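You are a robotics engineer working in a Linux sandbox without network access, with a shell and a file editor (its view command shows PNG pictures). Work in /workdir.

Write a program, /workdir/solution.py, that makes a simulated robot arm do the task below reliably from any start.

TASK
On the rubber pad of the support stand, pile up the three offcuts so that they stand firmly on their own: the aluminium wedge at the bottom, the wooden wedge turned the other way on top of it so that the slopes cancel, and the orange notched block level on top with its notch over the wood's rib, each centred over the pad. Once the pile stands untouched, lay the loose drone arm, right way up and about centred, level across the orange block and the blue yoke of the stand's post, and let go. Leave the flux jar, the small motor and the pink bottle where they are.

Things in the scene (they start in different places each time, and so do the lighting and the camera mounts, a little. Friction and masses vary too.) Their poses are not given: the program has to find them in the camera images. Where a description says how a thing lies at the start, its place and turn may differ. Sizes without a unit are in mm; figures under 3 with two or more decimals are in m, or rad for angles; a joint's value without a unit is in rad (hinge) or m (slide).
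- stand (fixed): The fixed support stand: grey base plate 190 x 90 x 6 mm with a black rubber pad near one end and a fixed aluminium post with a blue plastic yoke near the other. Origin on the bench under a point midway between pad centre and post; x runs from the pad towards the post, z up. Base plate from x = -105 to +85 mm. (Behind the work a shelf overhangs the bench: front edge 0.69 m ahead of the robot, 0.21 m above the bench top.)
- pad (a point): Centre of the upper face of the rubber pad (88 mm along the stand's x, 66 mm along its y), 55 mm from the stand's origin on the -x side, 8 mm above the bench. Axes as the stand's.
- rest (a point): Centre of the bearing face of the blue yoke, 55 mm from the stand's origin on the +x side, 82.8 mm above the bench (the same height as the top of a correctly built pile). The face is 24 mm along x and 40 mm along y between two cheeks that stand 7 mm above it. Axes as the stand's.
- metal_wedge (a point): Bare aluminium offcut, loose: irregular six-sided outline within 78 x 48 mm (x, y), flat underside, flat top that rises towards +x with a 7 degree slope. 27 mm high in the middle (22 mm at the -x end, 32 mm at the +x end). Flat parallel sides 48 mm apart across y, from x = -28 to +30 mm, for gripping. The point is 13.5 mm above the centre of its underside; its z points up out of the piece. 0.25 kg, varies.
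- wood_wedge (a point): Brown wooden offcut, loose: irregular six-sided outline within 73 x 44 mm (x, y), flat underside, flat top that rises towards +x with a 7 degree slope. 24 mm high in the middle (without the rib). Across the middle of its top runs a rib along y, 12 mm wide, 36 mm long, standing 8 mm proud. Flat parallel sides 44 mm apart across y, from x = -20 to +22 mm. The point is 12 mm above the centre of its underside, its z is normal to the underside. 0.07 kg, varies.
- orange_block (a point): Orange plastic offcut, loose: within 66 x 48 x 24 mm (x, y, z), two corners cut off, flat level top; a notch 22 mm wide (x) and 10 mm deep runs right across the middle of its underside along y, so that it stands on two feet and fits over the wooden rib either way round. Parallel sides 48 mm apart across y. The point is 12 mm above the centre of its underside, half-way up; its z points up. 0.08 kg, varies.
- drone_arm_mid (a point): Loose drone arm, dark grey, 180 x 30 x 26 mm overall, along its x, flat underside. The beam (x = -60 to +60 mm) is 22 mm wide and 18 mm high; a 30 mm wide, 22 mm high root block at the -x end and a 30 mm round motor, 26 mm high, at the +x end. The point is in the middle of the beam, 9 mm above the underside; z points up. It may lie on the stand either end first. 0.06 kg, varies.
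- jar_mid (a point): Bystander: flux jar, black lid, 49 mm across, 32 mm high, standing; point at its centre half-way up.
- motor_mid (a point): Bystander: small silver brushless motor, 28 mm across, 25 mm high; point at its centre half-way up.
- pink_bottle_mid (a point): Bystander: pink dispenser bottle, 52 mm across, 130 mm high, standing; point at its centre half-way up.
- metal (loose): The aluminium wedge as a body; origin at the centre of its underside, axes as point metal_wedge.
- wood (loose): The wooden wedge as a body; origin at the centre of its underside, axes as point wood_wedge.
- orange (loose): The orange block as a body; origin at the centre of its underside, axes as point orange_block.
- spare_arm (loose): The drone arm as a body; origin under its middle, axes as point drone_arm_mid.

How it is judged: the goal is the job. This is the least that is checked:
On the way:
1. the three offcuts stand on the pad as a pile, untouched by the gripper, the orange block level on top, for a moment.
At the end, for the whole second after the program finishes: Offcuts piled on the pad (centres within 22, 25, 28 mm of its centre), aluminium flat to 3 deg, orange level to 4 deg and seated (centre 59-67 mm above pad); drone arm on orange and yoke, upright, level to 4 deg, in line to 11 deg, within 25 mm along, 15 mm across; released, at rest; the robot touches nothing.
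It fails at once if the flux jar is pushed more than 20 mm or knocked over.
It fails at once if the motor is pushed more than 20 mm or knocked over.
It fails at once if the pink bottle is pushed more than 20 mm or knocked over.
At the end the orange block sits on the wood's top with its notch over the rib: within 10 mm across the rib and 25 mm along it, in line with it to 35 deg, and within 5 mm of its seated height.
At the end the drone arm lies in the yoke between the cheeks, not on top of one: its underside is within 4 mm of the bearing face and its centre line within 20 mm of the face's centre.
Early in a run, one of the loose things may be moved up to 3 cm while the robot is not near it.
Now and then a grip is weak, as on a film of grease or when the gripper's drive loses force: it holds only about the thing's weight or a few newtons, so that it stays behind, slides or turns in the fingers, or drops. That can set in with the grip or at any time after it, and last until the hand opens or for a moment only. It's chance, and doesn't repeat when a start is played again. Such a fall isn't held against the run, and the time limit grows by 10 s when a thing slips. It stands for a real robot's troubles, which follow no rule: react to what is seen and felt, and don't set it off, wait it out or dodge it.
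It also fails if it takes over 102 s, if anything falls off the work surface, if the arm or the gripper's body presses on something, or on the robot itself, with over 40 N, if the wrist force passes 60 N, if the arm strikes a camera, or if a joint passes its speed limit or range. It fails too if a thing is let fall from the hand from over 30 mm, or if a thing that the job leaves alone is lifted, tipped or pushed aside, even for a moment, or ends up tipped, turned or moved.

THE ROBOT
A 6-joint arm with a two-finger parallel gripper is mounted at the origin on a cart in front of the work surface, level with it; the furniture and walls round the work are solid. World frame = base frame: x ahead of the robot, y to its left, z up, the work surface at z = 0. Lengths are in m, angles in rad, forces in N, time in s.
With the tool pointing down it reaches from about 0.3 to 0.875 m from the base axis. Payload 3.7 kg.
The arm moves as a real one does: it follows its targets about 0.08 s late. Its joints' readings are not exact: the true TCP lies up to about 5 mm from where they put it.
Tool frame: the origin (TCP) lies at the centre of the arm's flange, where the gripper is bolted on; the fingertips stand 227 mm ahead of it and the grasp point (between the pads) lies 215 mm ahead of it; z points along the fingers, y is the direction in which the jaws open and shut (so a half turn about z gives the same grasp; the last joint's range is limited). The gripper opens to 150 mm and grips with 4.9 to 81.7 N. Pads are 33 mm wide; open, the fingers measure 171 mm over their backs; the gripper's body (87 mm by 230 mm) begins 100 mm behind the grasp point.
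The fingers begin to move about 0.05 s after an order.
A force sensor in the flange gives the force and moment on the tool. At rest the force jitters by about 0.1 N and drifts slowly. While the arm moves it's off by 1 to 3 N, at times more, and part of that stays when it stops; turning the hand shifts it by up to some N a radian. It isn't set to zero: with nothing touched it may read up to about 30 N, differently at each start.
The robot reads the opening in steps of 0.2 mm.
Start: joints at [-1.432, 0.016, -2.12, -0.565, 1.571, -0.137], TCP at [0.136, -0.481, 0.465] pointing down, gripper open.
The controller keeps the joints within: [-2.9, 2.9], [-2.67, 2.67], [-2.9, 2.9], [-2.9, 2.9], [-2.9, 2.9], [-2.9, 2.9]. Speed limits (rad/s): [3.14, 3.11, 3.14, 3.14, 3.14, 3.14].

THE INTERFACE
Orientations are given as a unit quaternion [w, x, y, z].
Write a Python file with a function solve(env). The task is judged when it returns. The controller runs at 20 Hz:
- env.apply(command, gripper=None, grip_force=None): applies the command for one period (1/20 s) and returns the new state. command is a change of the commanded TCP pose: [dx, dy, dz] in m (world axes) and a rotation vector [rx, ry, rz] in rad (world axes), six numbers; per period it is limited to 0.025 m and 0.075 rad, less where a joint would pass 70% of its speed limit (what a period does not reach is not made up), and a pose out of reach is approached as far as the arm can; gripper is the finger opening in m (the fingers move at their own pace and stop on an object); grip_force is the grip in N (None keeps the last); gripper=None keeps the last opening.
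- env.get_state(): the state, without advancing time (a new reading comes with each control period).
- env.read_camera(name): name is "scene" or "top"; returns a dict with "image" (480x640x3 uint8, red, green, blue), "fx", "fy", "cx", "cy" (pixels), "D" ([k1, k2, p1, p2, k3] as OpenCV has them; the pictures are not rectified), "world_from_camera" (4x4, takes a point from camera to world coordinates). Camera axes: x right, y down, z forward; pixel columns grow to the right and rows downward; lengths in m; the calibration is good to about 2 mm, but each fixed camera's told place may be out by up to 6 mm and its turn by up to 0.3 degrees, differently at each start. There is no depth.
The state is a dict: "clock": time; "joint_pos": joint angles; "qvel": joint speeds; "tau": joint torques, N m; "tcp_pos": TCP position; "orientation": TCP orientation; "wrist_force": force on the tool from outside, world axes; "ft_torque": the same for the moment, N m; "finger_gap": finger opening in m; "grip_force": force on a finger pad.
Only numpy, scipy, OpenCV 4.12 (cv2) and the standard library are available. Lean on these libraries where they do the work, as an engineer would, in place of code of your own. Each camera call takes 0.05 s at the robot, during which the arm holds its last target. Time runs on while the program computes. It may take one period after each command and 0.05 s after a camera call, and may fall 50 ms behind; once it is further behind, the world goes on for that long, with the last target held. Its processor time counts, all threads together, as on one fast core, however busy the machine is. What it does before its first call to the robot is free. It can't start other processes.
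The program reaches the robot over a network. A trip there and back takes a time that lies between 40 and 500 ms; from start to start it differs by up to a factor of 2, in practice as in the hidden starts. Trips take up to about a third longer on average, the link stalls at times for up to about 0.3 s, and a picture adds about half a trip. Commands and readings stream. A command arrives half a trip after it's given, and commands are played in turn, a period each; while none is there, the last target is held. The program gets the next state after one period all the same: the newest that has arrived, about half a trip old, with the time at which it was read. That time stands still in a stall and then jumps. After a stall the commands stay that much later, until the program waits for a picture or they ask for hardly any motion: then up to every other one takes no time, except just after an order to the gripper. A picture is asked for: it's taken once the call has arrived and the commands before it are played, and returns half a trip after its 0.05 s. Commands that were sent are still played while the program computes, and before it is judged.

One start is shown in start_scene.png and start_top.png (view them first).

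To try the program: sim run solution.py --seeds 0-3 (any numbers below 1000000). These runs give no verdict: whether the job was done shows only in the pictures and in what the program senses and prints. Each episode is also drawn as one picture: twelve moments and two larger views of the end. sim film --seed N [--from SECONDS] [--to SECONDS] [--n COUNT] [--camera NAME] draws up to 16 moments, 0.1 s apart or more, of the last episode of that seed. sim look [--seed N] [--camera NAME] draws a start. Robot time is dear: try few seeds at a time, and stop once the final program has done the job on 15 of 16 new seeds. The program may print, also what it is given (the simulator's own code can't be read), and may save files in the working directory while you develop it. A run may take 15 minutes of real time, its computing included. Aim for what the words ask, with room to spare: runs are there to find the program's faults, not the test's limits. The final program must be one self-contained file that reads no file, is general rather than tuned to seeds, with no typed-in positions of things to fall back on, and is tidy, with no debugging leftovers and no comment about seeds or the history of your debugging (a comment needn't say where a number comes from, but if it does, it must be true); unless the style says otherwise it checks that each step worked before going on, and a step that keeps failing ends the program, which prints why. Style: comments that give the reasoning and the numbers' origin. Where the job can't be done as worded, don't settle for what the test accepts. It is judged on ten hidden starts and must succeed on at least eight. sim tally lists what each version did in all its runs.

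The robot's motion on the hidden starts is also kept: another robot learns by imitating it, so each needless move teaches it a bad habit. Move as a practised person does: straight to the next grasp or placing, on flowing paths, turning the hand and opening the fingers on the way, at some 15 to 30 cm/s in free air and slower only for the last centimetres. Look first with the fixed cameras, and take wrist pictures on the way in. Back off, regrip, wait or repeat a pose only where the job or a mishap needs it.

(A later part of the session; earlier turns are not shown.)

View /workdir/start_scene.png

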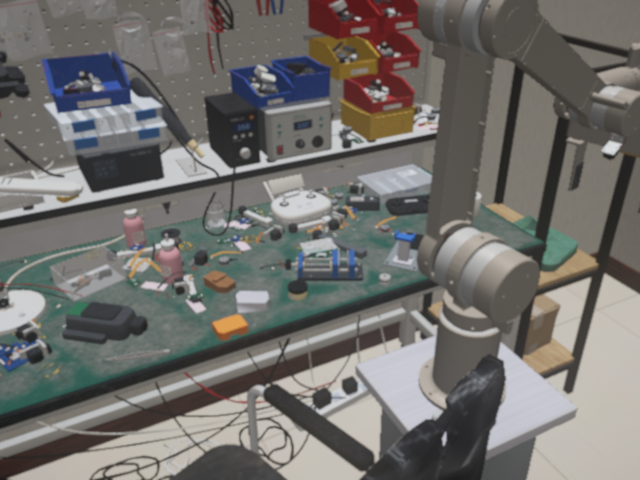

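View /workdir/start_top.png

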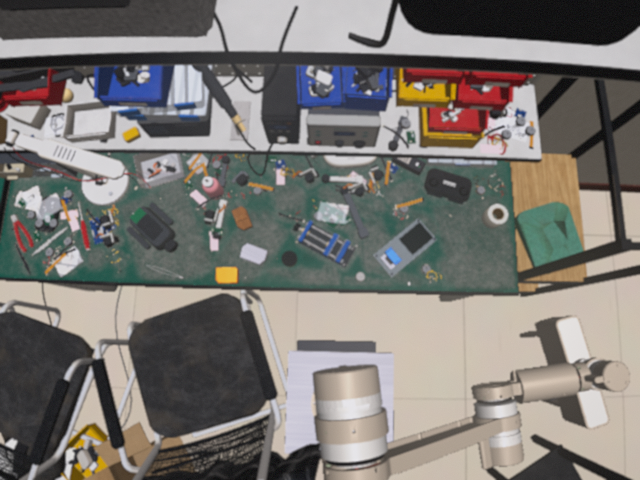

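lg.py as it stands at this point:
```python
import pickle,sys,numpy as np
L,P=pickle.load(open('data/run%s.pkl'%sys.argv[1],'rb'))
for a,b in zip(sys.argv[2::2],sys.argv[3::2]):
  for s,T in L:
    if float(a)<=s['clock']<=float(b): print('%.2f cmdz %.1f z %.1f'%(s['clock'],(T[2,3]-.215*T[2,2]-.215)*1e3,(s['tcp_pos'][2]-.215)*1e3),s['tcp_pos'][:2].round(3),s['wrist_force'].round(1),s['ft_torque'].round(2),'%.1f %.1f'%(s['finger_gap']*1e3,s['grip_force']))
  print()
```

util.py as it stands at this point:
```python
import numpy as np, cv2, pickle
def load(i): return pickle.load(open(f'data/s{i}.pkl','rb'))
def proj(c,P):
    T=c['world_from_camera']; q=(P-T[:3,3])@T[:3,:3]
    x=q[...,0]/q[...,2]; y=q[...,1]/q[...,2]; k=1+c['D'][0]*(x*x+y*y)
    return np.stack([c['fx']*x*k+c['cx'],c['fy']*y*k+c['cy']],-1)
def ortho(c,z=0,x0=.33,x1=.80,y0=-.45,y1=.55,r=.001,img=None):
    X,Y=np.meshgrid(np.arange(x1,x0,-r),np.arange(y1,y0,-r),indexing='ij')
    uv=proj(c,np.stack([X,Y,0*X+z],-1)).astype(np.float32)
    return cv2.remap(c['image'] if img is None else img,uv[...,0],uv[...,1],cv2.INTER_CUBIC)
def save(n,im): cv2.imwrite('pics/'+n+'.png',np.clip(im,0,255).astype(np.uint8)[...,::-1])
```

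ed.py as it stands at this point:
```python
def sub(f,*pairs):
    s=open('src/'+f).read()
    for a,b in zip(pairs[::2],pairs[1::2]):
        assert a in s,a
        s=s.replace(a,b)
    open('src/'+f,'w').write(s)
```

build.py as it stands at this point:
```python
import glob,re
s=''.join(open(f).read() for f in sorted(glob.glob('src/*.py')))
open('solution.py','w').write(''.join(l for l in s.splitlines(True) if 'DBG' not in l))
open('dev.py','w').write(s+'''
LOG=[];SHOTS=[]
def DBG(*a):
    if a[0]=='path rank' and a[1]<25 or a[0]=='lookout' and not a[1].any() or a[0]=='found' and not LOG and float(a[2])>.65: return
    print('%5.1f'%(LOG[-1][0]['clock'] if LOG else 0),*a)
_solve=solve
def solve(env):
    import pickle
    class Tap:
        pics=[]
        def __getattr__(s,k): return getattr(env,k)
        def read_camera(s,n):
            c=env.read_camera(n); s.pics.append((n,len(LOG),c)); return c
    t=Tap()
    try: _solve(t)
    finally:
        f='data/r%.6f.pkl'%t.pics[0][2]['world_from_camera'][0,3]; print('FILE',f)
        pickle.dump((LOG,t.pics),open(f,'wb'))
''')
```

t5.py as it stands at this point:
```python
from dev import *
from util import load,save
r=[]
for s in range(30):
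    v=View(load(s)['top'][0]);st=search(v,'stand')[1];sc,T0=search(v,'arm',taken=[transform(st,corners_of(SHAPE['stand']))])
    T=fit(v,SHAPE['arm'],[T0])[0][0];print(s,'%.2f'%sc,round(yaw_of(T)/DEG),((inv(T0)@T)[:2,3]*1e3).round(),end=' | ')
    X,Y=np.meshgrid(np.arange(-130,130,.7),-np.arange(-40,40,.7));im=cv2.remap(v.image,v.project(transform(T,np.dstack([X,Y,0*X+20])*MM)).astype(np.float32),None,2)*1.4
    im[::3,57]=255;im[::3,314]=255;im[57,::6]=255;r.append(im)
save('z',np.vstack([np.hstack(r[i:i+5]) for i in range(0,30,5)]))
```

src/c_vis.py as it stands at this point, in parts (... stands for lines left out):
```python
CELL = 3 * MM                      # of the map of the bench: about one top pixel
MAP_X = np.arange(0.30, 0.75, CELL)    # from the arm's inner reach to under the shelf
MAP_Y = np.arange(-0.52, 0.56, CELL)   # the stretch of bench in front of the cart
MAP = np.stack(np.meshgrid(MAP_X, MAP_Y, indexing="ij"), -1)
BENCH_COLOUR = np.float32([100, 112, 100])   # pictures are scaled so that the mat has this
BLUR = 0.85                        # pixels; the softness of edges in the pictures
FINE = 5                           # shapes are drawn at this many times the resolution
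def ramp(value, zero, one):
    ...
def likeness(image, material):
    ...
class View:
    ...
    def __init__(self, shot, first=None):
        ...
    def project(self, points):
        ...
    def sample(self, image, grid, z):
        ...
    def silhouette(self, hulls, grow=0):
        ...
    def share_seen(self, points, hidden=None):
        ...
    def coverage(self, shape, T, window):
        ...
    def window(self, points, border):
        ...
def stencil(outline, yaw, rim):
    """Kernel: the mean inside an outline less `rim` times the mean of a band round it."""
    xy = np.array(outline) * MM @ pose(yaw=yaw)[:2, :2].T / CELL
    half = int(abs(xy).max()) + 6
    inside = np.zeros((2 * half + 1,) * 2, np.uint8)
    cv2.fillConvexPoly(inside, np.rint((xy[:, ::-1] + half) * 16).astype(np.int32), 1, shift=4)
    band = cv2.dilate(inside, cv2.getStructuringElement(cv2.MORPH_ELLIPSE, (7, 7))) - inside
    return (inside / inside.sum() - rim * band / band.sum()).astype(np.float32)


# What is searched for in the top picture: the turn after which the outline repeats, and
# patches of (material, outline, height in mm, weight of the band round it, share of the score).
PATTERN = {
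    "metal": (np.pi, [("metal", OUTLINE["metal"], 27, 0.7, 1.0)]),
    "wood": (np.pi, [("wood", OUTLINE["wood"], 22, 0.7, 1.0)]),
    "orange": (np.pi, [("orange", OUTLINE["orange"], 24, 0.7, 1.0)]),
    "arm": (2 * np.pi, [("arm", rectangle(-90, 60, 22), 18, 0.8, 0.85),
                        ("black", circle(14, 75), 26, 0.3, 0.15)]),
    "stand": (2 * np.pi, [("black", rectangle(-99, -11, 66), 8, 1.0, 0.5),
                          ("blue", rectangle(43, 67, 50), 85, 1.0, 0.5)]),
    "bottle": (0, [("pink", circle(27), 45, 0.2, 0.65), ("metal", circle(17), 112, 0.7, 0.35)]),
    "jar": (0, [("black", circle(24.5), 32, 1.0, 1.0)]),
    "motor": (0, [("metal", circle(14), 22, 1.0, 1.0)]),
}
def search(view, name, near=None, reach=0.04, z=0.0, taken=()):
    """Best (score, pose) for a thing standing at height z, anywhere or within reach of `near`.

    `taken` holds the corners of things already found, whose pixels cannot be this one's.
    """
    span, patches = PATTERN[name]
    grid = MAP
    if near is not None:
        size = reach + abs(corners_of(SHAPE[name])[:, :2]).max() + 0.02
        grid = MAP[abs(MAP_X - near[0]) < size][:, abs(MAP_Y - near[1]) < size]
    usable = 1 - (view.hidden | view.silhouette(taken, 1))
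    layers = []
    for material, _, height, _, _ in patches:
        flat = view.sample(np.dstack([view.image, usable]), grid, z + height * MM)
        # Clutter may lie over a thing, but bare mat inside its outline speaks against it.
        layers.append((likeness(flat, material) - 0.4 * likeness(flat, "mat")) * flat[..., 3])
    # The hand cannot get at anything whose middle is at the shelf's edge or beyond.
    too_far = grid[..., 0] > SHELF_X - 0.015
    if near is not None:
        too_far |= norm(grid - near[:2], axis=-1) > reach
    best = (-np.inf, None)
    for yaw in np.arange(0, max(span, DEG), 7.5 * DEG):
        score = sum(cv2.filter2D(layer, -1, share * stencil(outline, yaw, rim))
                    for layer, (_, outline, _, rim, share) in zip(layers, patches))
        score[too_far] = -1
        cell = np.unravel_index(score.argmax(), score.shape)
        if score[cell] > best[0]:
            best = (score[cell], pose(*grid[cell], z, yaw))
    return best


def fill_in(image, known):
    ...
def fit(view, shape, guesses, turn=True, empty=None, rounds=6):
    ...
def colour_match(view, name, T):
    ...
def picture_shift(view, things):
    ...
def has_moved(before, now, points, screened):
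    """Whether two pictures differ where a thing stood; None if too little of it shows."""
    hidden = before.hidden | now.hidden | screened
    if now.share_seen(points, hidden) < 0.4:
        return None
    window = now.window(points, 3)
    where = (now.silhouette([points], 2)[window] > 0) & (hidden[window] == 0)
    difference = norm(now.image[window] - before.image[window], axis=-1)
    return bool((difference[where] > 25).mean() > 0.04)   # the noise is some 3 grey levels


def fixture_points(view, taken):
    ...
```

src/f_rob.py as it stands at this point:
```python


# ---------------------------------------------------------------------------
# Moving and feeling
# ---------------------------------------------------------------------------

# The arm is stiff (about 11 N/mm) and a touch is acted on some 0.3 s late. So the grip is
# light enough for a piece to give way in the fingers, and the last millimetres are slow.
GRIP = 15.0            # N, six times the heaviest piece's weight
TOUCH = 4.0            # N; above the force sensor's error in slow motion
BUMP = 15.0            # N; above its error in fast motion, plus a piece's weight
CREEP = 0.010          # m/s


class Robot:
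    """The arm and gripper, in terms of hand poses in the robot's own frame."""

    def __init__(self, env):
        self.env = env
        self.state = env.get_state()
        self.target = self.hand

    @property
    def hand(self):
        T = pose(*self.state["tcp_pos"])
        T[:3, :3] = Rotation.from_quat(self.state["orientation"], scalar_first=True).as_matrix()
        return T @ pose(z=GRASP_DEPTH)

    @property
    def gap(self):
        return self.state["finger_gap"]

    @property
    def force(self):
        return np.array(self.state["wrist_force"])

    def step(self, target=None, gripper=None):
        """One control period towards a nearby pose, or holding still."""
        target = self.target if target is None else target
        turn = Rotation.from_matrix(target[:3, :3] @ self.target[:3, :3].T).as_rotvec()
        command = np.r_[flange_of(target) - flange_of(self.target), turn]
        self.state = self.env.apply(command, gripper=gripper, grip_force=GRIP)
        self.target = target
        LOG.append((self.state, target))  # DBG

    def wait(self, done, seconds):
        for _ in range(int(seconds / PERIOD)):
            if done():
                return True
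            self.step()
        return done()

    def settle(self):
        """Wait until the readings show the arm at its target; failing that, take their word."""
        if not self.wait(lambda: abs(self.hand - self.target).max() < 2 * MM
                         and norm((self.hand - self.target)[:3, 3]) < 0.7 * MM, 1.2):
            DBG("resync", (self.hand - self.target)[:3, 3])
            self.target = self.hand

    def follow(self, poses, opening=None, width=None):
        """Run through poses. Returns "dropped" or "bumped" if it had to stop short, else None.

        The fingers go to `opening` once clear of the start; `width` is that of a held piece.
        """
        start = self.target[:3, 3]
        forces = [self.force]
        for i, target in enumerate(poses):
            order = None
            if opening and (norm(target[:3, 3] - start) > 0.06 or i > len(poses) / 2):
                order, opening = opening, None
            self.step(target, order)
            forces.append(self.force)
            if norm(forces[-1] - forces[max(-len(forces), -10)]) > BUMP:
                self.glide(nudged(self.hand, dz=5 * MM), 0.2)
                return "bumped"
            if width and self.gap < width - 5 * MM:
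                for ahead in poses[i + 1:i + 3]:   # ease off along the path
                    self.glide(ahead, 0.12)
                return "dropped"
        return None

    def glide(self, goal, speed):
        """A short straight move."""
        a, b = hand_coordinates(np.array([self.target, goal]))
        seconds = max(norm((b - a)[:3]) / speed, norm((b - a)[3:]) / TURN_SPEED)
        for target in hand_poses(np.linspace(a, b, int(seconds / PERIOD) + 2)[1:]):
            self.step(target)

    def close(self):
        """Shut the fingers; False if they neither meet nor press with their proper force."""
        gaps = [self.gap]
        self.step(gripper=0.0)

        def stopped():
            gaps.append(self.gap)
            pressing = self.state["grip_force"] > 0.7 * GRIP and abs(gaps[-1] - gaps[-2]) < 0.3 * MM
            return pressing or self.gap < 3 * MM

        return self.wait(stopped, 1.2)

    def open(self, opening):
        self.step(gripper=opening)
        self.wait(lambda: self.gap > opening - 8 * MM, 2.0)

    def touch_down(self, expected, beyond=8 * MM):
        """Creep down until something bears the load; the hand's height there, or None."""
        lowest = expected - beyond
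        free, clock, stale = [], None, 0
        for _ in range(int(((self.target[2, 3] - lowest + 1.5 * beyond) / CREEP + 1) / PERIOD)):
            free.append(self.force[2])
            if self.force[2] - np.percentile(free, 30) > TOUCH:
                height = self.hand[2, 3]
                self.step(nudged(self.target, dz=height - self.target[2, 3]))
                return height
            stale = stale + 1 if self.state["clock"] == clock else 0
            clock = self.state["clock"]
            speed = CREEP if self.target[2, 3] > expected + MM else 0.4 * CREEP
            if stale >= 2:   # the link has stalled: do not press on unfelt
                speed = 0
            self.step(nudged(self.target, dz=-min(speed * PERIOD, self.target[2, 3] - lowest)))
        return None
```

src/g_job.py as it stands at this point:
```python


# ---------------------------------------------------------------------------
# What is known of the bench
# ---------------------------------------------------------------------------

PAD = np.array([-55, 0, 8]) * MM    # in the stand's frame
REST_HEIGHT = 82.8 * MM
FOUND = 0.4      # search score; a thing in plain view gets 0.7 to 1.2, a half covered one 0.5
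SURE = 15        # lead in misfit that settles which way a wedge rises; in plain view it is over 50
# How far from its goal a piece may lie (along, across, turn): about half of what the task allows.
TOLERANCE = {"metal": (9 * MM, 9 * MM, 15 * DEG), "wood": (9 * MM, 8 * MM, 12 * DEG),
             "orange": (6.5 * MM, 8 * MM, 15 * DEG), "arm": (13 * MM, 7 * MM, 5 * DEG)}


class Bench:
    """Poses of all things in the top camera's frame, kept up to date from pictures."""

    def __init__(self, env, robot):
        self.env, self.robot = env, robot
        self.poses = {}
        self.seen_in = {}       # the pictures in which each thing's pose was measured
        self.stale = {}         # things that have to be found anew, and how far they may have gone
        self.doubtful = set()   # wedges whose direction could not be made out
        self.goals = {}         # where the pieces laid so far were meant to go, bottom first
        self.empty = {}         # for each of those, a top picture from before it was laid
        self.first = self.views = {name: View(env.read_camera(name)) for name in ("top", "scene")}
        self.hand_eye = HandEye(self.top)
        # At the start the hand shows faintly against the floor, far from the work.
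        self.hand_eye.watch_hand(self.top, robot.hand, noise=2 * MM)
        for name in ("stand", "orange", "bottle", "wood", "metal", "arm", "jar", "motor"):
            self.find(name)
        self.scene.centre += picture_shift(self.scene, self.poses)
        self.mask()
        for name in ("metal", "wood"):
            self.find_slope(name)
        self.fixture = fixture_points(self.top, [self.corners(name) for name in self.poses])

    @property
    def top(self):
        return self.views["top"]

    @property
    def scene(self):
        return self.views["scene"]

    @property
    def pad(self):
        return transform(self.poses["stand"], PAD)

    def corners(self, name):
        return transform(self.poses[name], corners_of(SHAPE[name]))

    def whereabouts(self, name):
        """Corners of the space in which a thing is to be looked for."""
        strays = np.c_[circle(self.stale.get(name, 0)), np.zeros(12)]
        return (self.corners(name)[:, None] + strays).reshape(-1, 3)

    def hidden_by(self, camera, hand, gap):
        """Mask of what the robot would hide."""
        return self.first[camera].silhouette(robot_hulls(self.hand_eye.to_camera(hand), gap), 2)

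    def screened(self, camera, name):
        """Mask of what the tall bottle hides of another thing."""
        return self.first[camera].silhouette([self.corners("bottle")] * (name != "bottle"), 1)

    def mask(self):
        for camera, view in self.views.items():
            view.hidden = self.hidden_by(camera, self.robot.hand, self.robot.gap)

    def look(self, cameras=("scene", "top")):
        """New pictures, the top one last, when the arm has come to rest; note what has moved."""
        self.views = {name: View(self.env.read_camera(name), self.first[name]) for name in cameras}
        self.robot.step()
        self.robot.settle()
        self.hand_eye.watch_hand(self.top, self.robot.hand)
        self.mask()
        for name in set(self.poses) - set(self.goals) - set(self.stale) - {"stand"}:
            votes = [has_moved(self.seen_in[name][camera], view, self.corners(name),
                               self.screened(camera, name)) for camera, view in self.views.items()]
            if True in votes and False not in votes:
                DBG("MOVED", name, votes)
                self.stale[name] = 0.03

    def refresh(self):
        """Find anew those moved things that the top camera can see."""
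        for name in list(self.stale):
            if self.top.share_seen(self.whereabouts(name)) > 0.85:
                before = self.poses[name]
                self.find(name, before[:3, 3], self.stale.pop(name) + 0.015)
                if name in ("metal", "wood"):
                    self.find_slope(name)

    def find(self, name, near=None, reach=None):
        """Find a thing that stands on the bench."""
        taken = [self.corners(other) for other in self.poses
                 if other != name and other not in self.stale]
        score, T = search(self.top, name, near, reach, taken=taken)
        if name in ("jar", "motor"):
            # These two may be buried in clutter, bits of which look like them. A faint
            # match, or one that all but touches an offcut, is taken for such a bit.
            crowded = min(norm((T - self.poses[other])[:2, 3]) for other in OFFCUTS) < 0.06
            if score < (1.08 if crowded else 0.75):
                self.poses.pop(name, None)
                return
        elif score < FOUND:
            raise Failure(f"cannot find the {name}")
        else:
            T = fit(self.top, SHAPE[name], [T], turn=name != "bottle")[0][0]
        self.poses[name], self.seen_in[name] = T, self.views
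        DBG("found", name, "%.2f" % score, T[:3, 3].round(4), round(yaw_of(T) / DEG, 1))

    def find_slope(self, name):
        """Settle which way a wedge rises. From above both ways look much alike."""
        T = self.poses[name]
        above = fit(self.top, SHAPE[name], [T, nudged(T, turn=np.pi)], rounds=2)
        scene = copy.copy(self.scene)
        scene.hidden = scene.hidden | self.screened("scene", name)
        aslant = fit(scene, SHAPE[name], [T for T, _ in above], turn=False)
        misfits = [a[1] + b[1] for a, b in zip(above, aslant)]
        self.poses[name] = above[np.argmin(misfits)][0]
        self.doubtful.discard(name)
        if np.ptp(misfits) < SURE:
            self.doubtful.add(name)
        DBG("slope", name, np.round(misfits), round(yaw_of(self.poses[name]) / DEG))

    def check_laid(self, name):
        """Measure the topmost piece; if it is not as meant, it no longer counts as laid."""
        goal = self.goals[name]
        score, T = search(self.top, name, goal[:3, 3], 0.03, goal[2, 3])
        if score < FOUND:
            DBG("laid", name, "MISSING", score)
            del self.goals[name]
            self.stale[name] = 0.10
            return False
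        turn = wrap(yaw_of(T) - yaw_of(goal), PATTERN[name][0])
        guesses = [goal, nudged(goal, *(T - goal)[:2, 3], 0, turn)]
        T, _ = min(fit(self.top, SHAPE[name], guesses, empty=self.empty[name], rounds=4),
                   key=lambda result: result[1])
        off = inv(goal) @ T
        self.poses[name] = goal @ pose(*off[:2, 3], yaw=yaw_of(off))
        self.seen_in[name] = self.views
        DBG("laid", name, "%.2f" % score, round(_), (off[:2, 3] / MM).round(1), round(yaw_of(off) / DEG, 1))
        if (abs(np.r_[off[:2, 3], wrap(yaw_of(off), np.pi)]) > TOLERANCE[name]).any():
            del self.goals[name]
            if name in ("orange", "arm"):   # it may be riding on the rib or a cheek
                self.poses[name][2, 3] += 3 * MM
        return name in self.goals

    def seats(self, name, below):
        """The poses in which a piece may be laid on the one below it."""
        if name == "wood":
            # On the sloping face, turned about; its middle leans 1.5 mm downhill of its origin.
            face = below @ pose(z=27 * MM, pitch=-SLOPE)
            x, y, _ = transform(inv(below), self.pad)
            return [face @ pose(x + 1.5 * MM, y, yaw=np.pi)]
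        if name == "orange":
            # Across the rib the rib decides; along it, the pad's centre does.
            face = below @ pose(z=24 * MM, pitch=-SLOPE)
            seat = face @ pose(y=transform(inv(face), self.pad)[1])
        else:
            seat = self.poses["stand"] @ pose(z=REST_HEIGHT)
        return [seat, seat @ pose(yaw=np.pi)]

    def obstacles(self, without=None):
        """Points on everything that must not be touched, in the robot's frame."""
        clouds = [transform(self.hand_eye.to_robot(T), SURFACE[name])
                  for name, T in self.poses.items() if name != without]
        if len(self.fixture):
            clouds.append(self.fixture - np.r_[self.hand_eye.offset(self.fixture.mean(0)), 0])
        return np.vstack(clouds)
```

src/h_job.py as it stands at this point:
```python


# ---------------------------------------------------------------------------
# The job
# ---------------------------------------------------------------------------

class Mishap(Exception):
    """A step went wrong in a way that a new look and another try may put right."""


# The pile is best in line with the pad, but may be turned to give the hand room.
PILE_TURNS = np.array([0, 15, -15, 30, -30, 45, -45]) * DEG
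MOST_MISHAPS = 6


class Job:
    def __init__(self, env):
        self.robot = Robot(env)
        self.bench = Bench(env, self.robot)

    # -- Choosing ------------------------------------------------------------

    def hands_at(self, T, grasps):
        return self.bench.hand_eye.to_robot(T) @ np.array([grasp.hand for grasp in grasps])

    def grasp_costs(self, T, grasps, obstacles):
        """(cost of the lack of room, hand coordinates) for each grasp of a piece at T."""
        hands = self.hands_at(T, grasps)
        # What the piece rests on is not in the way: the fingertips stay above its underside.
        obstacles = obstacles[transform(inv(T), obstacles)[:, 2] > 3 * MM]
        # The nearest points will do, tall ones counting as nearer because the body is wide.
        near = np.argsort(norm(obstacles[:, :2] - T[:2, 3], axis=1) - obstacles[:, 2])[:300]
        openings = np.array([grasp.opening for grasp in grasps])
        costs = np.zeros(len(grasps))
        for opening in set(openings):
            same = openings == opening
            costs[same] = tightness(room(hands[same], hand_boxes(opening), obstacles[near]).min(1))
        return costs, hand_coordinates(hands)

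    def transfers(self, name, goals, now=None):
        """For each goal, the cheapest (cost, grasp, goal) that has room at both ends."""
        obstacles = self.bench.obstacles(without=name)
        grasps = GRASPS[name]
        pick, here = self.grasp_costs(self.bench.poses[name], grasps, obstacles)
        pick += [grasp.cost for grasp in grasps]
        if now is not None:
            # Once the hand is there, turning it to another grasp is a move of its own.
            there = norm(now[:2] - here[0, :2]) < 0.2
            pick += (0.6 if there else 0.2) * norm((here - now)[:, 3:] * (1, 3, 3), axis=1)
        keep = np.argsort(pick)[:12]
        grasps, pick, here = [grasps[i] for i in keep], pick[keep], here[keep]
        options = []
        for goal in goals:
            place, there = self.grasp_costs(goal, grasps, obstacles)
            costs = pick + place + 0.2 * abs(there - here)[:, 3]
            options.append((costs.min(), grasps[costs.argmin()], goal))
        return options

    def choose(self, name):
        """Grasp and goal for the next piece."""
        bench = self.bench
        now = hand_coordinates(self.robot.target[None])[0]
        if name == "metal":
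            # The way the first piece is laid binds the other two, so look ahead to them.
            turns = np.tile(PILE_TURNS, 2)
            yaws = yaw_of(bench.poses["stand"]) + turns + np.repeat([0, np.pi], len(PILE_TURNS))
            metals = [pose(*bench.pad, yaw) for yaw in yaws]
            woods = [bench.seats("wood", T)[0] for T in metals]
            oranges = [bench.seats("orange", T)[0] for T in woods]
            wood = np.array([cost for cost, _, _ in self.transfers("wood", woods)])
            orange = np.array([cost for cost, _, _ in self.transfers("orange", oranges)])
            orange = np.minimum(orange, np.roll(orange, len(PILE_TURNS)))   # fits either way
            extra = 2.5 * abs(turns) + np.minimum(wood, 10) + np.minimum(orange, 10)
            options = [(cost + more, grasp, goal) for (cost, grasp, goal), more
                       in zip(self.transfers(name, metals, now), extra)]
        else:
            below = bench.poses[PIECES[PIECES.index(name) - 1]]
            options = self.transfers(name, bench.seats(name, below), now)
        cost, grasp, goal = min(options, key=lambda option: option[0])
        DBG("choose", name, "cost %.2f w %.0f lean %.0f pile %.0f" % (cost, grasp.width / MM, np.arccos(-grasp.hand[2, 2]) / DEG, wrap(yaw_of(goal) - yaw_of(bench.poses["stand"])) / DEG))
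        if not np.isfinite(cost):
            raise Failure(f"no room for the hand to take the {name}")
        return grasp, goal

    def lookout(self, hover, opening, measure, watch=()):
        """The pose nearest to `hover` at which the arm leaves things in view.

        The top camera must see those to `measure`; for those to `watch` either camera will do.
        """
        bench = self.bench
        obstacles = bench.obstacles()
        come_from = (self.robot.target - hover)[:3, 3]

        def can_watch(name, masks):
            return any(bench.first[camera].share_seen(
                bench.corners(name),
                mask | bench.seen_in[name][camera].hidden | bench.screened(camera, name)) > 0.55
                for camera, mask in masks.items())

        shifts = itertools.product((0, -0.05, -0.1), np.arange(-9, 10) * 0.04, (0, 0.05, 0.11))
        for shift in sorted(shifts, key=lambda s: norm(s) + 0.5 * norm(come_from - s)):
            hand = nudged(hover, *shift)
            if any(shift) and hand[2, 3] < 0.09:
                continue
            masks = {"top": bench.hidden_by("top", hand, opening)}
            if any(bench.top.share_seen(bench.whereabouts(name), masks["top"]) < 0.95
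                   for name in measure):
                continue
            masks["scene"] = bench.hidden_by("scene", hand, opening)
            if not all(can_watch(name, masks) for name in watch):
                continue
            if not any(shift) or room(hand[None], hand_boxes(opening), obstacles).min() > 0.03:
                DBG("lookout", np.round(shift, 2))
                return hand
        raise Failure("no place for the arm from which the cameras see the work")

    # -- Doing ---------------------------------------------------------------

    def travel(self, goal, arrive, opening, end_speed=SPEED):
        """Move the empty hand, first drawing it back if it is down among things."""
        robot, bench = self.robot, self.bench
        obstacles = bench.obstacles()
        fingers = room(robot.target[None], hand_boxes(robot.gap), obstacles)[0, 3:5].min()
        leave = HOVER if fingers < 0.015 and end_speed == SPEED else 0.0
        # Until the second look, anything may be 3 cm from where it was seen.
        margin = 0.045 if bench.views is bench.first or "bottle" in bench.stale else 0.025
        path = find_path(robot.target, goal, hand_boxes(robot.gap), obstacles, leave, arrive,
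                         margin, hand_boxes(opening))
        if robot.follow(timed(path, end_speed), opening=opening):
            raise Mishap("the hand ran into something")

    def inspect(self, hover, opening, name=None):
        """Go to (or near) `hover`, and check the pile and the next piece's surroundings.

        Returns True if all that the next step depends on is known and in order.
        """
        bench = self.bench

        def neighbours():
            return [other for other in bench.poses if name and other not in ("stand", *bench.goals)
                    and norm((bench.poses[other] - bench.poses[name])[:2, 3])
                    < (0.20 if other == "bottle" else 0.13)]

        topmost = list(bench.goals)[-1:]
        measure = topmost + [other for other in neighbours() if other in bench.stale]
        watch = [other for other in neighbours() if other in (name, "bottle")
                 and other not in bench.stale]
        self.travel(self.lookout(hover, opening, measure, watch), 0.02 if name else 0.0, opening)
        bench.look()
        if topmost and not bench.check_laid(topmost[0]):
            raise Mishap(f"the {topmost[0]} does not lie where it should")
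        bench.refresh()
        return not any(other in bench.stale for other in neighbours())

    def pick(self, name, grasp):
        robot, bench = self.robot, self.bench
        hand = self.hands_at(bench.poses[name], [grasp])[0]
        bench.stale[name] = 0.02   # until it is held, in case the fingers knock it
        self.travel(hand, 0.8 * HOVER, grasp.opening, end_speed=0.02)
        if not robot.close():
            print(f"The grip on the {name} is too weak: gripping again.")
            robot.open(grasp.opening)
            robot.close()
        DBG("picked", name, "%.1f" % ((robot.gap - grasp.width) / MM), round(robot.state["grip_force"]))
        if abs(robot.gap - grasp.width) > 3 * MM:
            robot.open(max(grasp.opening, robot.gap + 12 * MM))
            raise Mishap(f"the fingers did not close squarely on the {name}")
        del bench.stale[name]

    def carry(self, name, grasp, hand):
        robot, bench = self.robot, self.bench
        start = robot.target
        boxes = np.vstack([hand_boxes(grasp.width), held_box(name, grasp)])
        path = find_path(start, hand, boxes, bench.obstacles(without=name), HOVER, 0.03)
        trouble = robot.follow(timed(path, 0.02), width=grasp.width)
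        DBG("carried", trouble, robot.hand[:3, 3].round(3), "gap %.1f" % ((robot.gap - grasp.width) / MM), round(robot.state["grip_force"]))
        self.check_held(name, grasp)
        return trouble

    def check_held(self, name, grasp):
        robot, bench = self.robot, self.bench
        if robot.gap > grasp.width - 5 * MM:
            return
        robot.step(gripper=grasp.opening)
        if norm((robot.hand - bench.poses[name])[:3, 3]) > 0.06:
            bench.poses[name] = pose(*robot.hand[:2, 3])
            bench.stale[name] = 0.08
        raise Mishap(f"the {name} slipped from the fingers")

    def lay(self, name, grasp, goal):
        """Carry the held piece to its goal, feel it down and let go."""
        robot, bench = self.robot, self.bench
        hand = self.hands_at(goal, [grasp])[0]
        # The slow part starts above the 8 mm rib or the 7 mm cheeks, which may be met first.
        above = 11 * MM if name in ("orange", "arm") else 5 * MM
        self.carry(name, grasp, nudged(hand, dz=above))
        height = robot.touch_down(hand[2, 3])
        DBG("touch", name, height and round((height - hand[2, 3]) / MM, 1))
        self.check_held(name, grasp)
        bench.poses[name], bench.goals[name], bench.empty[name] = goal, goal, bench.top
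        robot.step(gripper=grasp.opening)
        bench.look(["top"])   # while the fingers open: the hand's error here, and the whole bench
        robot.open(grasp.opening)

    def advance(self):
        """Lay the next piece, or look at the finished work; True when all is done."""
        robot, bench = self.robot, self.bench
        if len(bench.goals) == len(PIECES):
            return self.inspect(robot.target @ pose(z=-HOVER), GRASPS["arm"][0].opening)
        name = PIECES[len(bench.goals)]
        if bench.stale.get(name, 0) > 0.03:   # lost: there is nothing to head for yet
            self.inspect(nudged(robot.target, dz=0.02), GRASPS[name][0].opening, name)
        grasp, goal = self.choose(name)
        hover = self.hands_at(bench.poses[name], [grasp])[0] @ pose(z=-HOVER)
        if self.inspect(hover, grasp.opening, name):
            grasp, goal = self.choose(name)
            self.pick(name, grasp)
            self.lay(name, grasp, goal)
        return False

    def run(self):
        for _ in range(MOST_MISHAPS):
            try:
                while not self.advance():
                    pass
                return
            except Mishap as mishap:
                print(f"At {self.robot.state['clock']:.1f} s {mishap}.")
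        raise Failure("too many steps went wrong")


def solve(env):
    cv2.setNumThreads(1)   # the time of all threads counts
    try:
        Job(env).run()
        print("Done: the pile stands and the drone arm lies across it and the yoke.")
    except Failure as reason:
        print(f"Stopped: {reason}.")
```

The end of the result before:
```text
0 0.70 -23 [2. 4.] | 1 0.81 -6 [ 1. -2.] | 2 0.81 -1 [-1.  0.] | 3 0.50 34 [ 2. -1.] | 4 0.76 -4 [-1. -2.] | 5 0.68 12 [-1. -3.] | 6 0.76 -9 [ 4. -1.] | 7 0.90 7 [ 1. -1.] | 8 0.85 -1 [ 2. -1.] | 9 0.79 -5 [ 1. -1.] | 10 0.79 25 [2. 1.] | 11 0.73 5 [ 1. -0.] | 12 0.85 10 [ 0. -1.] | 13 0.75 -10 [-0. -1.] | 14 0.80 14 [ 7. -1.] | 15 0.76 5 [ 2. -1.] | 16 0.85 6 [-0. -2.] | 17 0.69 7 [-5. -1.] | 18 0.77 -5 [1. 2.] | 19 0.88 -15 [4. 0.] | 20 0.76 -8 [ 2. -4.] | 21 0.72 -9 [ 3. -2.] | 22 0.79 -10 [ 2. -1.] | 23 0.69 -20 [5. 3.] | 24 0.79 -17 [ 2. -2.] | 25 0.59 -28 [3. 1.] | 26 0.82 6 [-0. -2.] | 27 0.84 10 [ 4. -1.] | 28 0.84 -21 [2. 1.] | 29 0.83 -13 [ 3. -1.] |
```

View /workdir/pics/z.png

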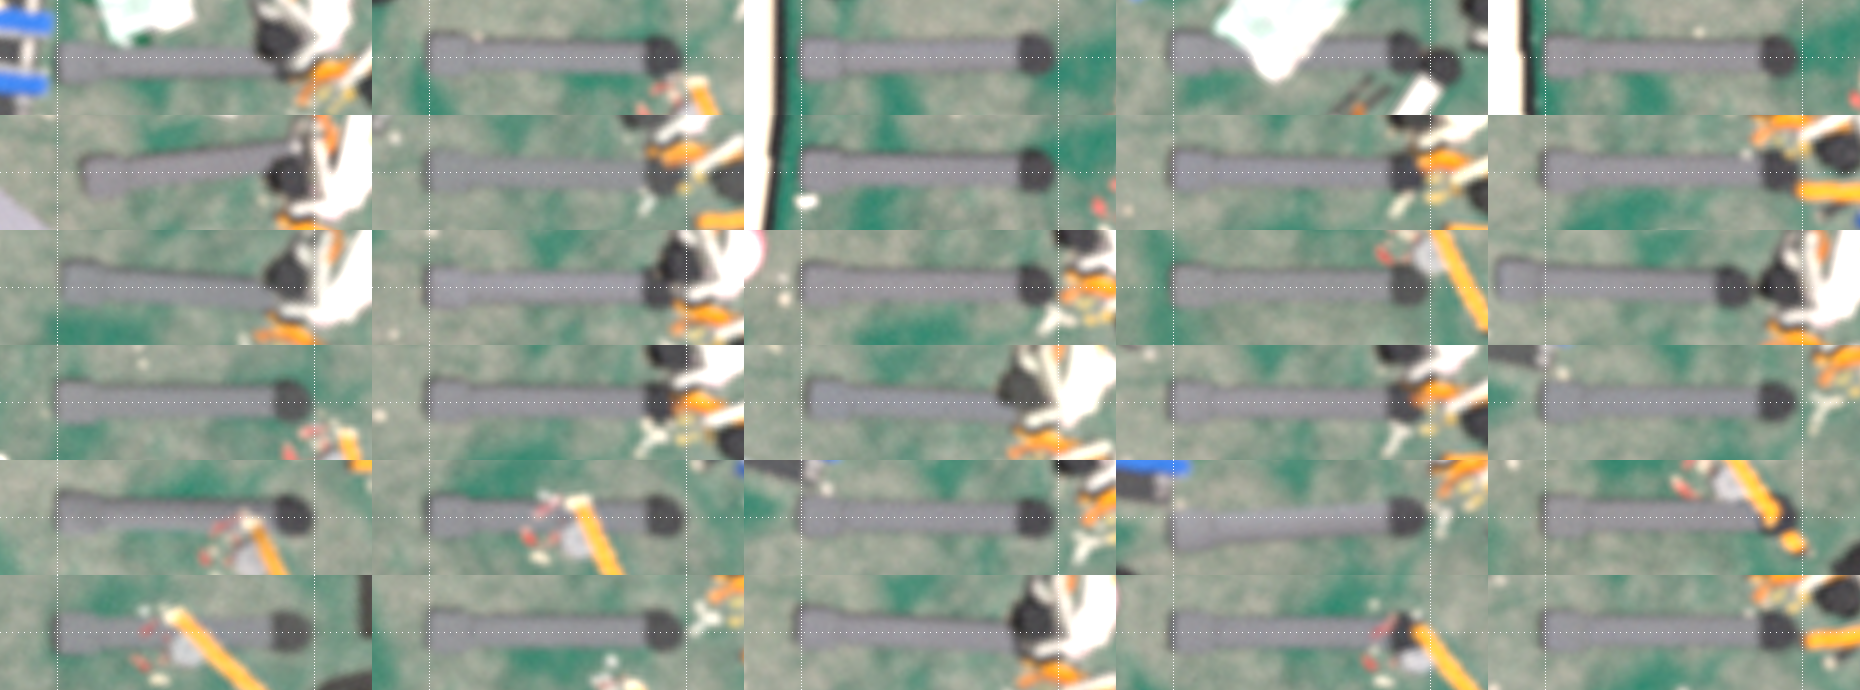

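```bash
cd /workdir; python3 lg.py 1 5.7 7; sim film --seed 1 --from 5.9 --to 6.61 --n 6 --camera scene; python3 -c "
from util import *
import glob,os
f=max(glob.glob('pics/part*'),key=os.path.getmtime);im=cv2.imread(f)[...,::-1];print(im.shape)
a=cv2.imread('pics/film_39_1.png')[...,::-1];b=cv2.imread('pics/film_33_1.png')[...,::-1]
save('z',np.vstack([np.hstack([cv2.resize(x[820:970,180:380],None,fx=4,fy=4,interpolation=2),cv2.resize(x[830:980,760:960],None,fx=4,fy=4,interpolation=2)]) for x in (a,b)]))"
```

View /workdir/pics/z.png

```text
5.71 cmdz 113.4 z 118.3 [0.502 0.124] [ 1.5 -0.9 -1.2] [-0.01  0.02 -0.  ] 66.0 0.0
5.75 cmdz 110.3 z 118.0 [0.502 0.125] [ 1.7 -0.9 -0.9] [-0.04 -0.    0.01] 66.0 0.0
5.80 cmdz 106.5 z 117.3 [0.503 0.126] [ 1.8 -2.  -1.2] [-0.08  0.   -0.01] 66.0 0.0
5.83 cmdz 102.3 z 116.4 [0.503 0.128] [ 1.8 -1.7 -1.2] [-0.07  0.02  0.  ] 66.0 0.0
5.90 cmdz 98.3 z 113.3 [0.502 0.135] [ 1.  -1.3 -1.3] [-0.07  0.02 -0.01] 66.0 0.0
5.94 cmdz 94.7 z 110.6 [0.502 0.14 ] [ 1.4 -2.1 -1.4] [-0.08  0.01 -0.02] 66.0 0.0
6.00 cmdz 91.8 z 105.8 [0.502 0.151] [ 0.8 -2.9 -1.2] [-0.08  0.02 -0.01] 66.0 0.0
6.05 cmdz 88.5 z 101.2 [0.502 0.161] [ 2.4 -2.4 -1. ] [-0.04  0.    0.01] 66.0 0.0
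6.09 cmdz 83.4 z 97.6 [0.502 0.171] [ 1.9 -1.  -2.2] [-0.02  0.   -0.02] 66.0 0.0
6.15 cmdz 75.7 z 93.1 [0.501 0.186] [ 1.7  0.9 -2.3] [ 0.15  0.04 -0.  ] 66.0 0.0
6.19 cmdz 66.4 z 90.7 [0.501 0.196] [ 1.5 -0.2 -2.2] [-0.    0.04  0.  ] 66.0 0.0
6.25 cmdz 57.4 z 87.6 [0.501 0.21 ] [ 1.5 -0.2 -0.6] [ 0.01  0.04 -0.01] 66.0 0.0
6.29 cmdz 49.5 z 84.5 [0.501 0.219] [ 1.9 -0.2 -0.7] [0.08 0.03 0.  ] 66.0 0.0
6.35 cmdz 42.9 z 77.3 [0.501 0.231] [ 1.1  0.  -1.1] [ 0.14  0.01 -0.01] 66.0 0.0
6.40 cmdz 37.5 z 68.6 [0.501 0.237] [ 1.6  1.5 -0.3] [ 0.16 -0.    0.01] 66.0 0.0
6.46 cmdz 33.1 z 57.3 [0.501 0.242] [ 1.9 -0.1 -2.8] [ 0.09  0.02 -0.  ] 66.0 0.0
6.51 cmdz 29.4 z 48.6 [0.501 0.243] [ 2.4 -0.7 -2.2] [ 0.06  0.02 -0.01] 66.0 0.0
6.53 cmdz 26.5 z 46.0 [0.501 0.244] [ 2.2 -0.8 -2.2] [ 0.04  0.01 -0.02] 66.0 0.0

picture: /workdir/pics/part_1_1.png
(600, 1200, 3)
```

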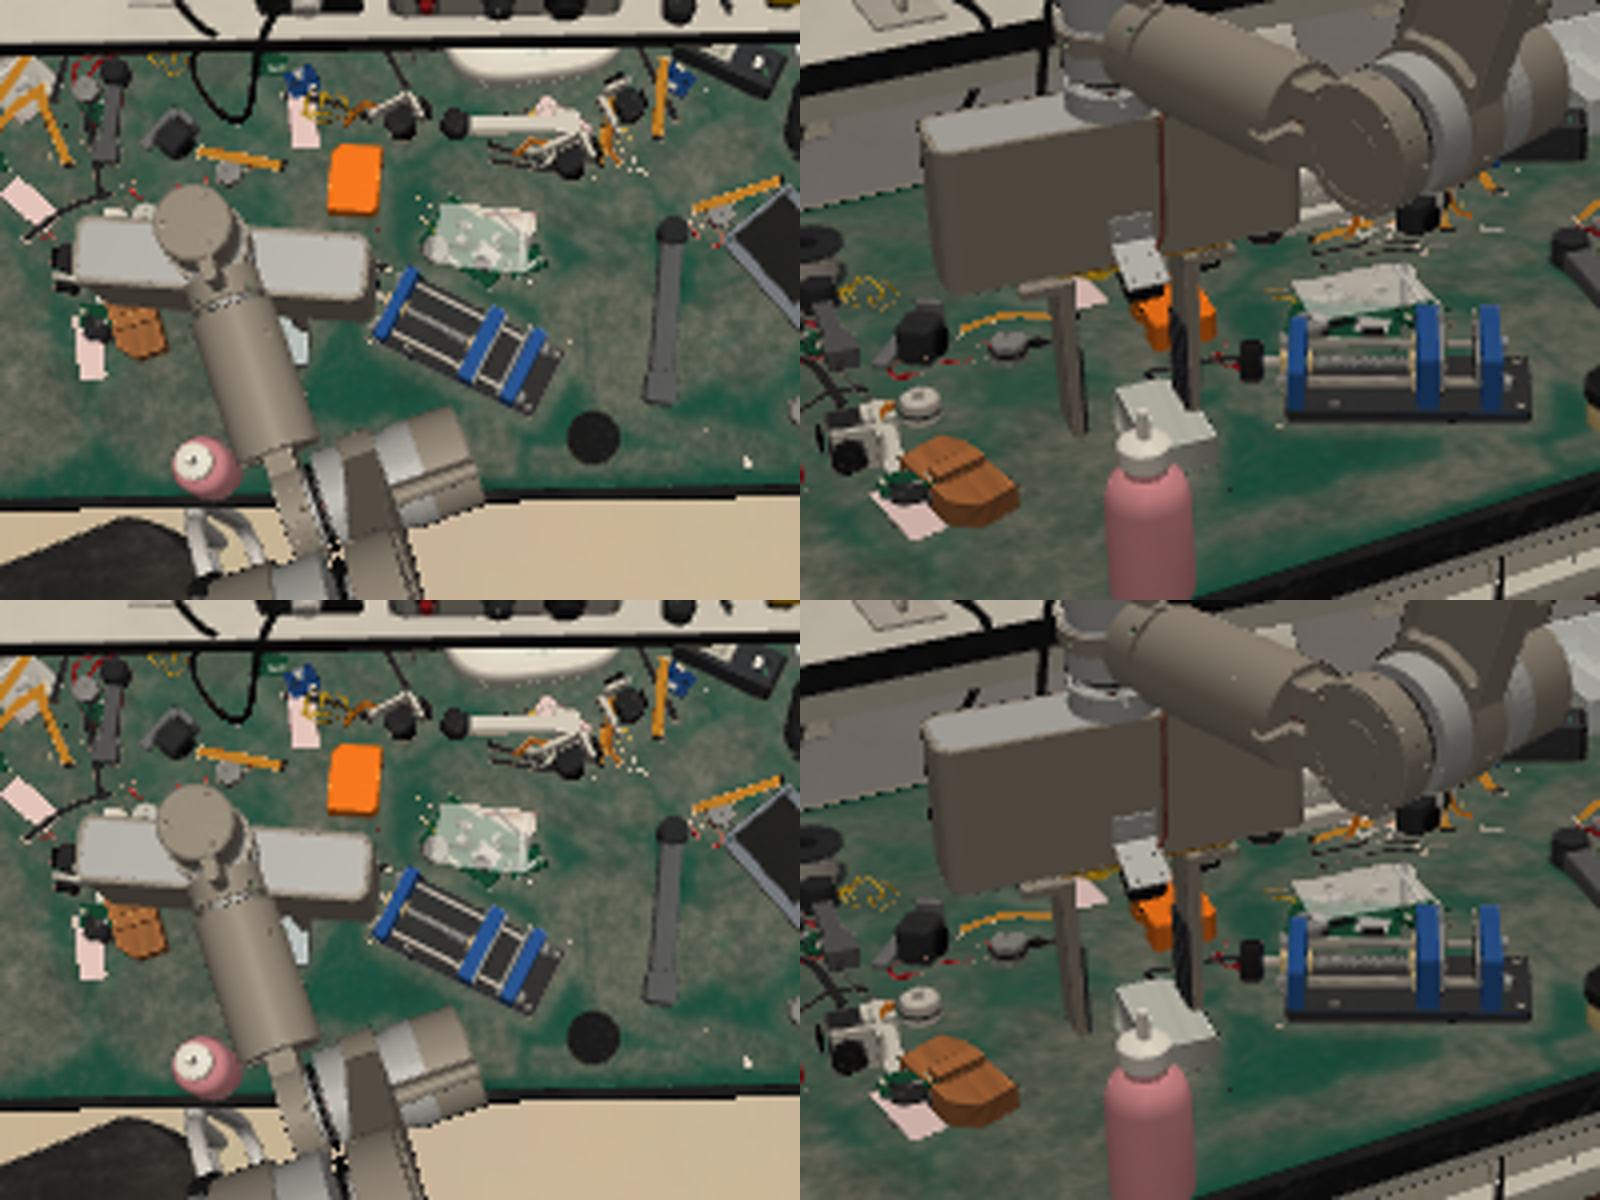

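```bash
cd /workdir; export OMP_NUM_THREADS=1 OPENBLAS_NUM_THREADS=1; python3 - <<'E'
from ed import sub
sub('c_vis.py','''    "arm": (2 * np.pi, [("arm", rectangle(-90, 60, 22), 18, 0.8, 0.85),
                        ("black", circle(14, 75), 26, 0.3, 0.15)]),''','''    "arm": (2 * np.pi, [("arm", rectangle(-90, 60, 22), 18, 0.8, 0.76),
                        ("arm", rectangle(-90, -60, 30), 20, 1.0, 0.18),
                        ("black", circle(14, 75), 26, 0.3, 0.06)]),''',
'''    best = (-np.inf, None)
    for yaw in np.arange(0, max(span, DEG), 7.5 * DEG):
''','''
    def best_at(yaw):
''','''        if score[cell] > best[0]:
            best = (score[cell], pose(*grid[cell], z, yaw))
    return best
''','''        return score[cell], yaw, cell

    score, yaw, cell = max(best_at(yaw) for yaw in np.arange(0, max(span, DEG), 7.5 * DEG))
    if span:
        score, yaw, cell = max(best_at(yaw + turn * DEG) for turn in np.arange(-4.5, 5, 1.5))
    return score, pose(*grid[cell], z, yaw)
''',
'''    if now.share_seen(points, hidden) < 0.4:
        return None
    window = now.window(points, 3)
    where = (now.silhouette([points], 2)[window] > 0) & (hidden[window] == 0)
    difference = norm(now.image[window] - before.image[window], axis=-1)
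    return bool((difference[where] > 25).mean() > 0.04)   # the noise is some 3 grey levels
''','''    seen = now.share_seen(points, hidden)
    window = now.window(points, 3)
    where = (now.silhouette([points], 1)[window] > 0) & (hidden[window] == 0)
    # The noise is some 3 grey levels.
    changed = norm(now.image[window] - before.image[window], axis=-1)[where] > 25
    if seen > 0.15 and changed.sum() > 6 + 0.03 * len(changed):
        return True
    return False if seen > 0.35 else None
''')
sub('f_rob.py','beyond=8 * MM','beyond=3.5 * MM')
sub('g_job.py','''        self.doubtful = set() ''','''        self.unmoved = set()    # things that a later look has shown to be still in place
        self.unchecked = set()  # laid pieces that have yet to be seen lying as meant
        self.doubtful = set() ''','''                self.stale[name] = 0.03

''','''                self.stale[name] = 0.03
            elif False in votes:
                self.unmoved.add(name)

    def blank(self, name):
        """Strike a thing's place from the kept pictures: a change there is not a neighbour's."""
        for views in self.seen_in.values():
            for view in views.values():
                view.blanked |= view.silhouette([self.corners(name)], 3)

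''','''                before = self.poses[name]
                self.find(name, before[:3, 3], self.stale.pop(name) + 0.015)
''','''                self.blank(name)
                self.find(name, self.poses[name][:3, 3], self.stale.pop(name) + 0.015)
                self.unmoved.add(name)
''','''        self.poses[name], self.seen_in[name] = T, self.views
        DBG("found"''','''        self.poses[name] = T
        if near is not None:
            self.blank(name)
        self.seen_in[name] = {camera: view.kept() for camera, view in self.views.items()}
        DBG("found"''',
'''        goal = self.goals[name]
''','''        goal = self.goals[name]
        self.unchecked.discard(name)
''','''        if score < FOUND:
            DBG("laid"''','''        if score < (0.3 if name == "arm" else FOUND):   # the base plate is a like grey
            DBG("laid"''','''            self.stale[name] = 0.10
''','''            self.stale[name] = 0.10
            self.unchecked.update(self.goals)
''','''        self.seen_in[name] = self.views
        DBG("laid"''','''        DBG("laid"''','''            del self.goals[name]
            if name in ("orange"''','''            del self.goals[name], self.seen_in[name]
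            if name in ("orange"''','set(self.poses) - set(self.goals)','set(self.seen_in) - set(self.goals)','''                self.poses.pop(name, None)
''','''                self.poses.pop(name, None)
                self.seen_in.pop(name, None)
''','view.blanked |= view.silhouette','view.hidden = view.hidden | view.silhouette','view.kept()','copy.copy(view)',
'''        self.mask()
        for name in ("metal", "wood"):''','''        self.mask()
        self.seen_in = {name: self.keep() for name in self.poses}
        for name in ("metal", "wood"):''','''{camera: copy.copy(view) for camera, view in self.views.items()}''','self.keep()',
'''    def blank(self''','''    def keep(self):
        return {camera: copy.copy(view) for camera, view in self.views.items()}

    def blank(self''')
s=open('src/h_job.py').read()
a=s.index('        def can_watch');b=s.index('        shifts = ');s=s[:a-1]+s[b:]
open('src/h_job.py','w').write(s)
sub('h_job.py','''measure, watch=()):
        """The pose nearest to `hover` at which the arm leaves things in view.

        The top camera must see those to `measure`; for those to `watch` either camera will do.
        """''','''measure):
        """`hover`, or a pose near it on the way, that leaves things in the top camera's view."""''',
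'''masks = {"top": bench.hidden_by("top", hand, opening)}
            if any(bench.top.share_seen(bench.whereabouts(name), masks["top"]) < 0.95
                   for name in measure):
                continue
            masks["scene"] = bench.hidden_by("scene", hand, opening)
            if not all(can_watch(name, masks) for name in watch):
''','''hidden = bench.hidden_by("top", hand, opening)
            if any(bench.top.share_seen(bench.whereabouts(name), hidden) < 0.93 for name in measure):
''','topmost = list(bench.goals)[-1:]','topmost = [other for other in list(bench.goals)[-1:] if other in bench.unchecked]',
'''        watch = [other for other in neighbours() if other in (name, "bottle")
                 and other not in bench.stale]
''','','measure, watch)','measure)',
'''        self.travel(hand, 0.8 * HOVER, grasp.opening, end_speed=0.02)
''','''        if name in bench.unmoved:
            self.travel(hand, 0.8 * HOVER, grasp.opening, end_speed=0.02)
        else:   # neither camera could confirm that it is still there: feel past its top
            self.travel(nudged(hand, dz=0.03), 0.01, grasp.opening, end_speed=0.02)
            if robot.touch_down(hand[2, 3] + 0.01, beyond=0.0) is not None:
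                bench.stale[name] = 0.03
                raise Mishap(f"a finger came down on the {name}")
            robot.glide(hand, 0.04)
''','''        del bench.stale[name]
''','''        del bench.stale[name]
        bench.blank(name)
''','''            bench.stale[name] = 0.08
''','''            bench.stale[name] = 0.08
            bench.unchecked.update(bench.goals)
''','''        robot.step(gripper=grasp.opening)
        bench.look''','''        bench.unchecked.add(name)
        bench.blank(name)
        robot.step(gripper=grasp.opening)
        bench.look''','''            self.inspect(nudged(robot.target, dz=0.02), GRASPS[name][0].opening, name)
        grasp, goal = self.choose(name)
        hover = self.hands_at(bench.poses[name], [grasp])[0] @ pose(z=-HOVER)
        if self.inspect(hover, grasp.opening, name):''','''            hover, opening = nudged(robot.target, dz=0.02), GRASPS[name][0].opening
        else:
            grasp, _ = self.choose(name)
            hover = self.hands_at(bench.poses[name], [grasp])[0] @ pose(z=-HOVER)
            opening = grasp.opening
        if self.inspect(hover, opening, name):''')
E
python3 build.py; python3 t5.py
```

View /workdir/pics/z.png

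```text
0 0.75 -23 [-1.  3.] | 1 0.84 -6 [ 1. -2.] | 2 0.84 -1 [-1.  0.] | 3 0.59 34 [ 1. -3.] | 4 0.87 -4 [-1.  1.] | 5 0.82 20 [ 1. -1.] | 6 0.82 -10 [0. 1.] | 7 0.92 7 [-2. -1.] | 8 0.89 -1 [-0. -1.] | 9 0.88 -5 [ 1. -1.] | 10 0.85 25 [-4.  0.] | 11 0.78 5 [ 1. -1.] | 12 0.89 10 [ 0. -1.] | 13 0.82 -10 [ 0. -1.] | 14 0.90 12 [ 4. -1.] | 15 0.85 5 [-0. -1.] | 16 0.91 6 [3. 0.] | 17 0.82 4 [-4. -1.] | 18 0.86 -5 [ 1. -1.] | 19 0.89 -15 [4. 0.] | 20 0.80 -8 [-2. -1.] | 21 0.77 -9 [ 1. -2.] | 22 0.89 -10 [ 2. -1.] | 23 0.73 161 [-7. -3.] | 24 0.86 -17 [ 2. -2.] | 25 0.69 -28 [3. 0.] | 26 0.87 6 [-0. -2.] | 27 0.87 10 [ 4. -1.] | 28 0.89 -21 [2. 1.] | 29 0.87 -13 [ 3. -1.] |
```

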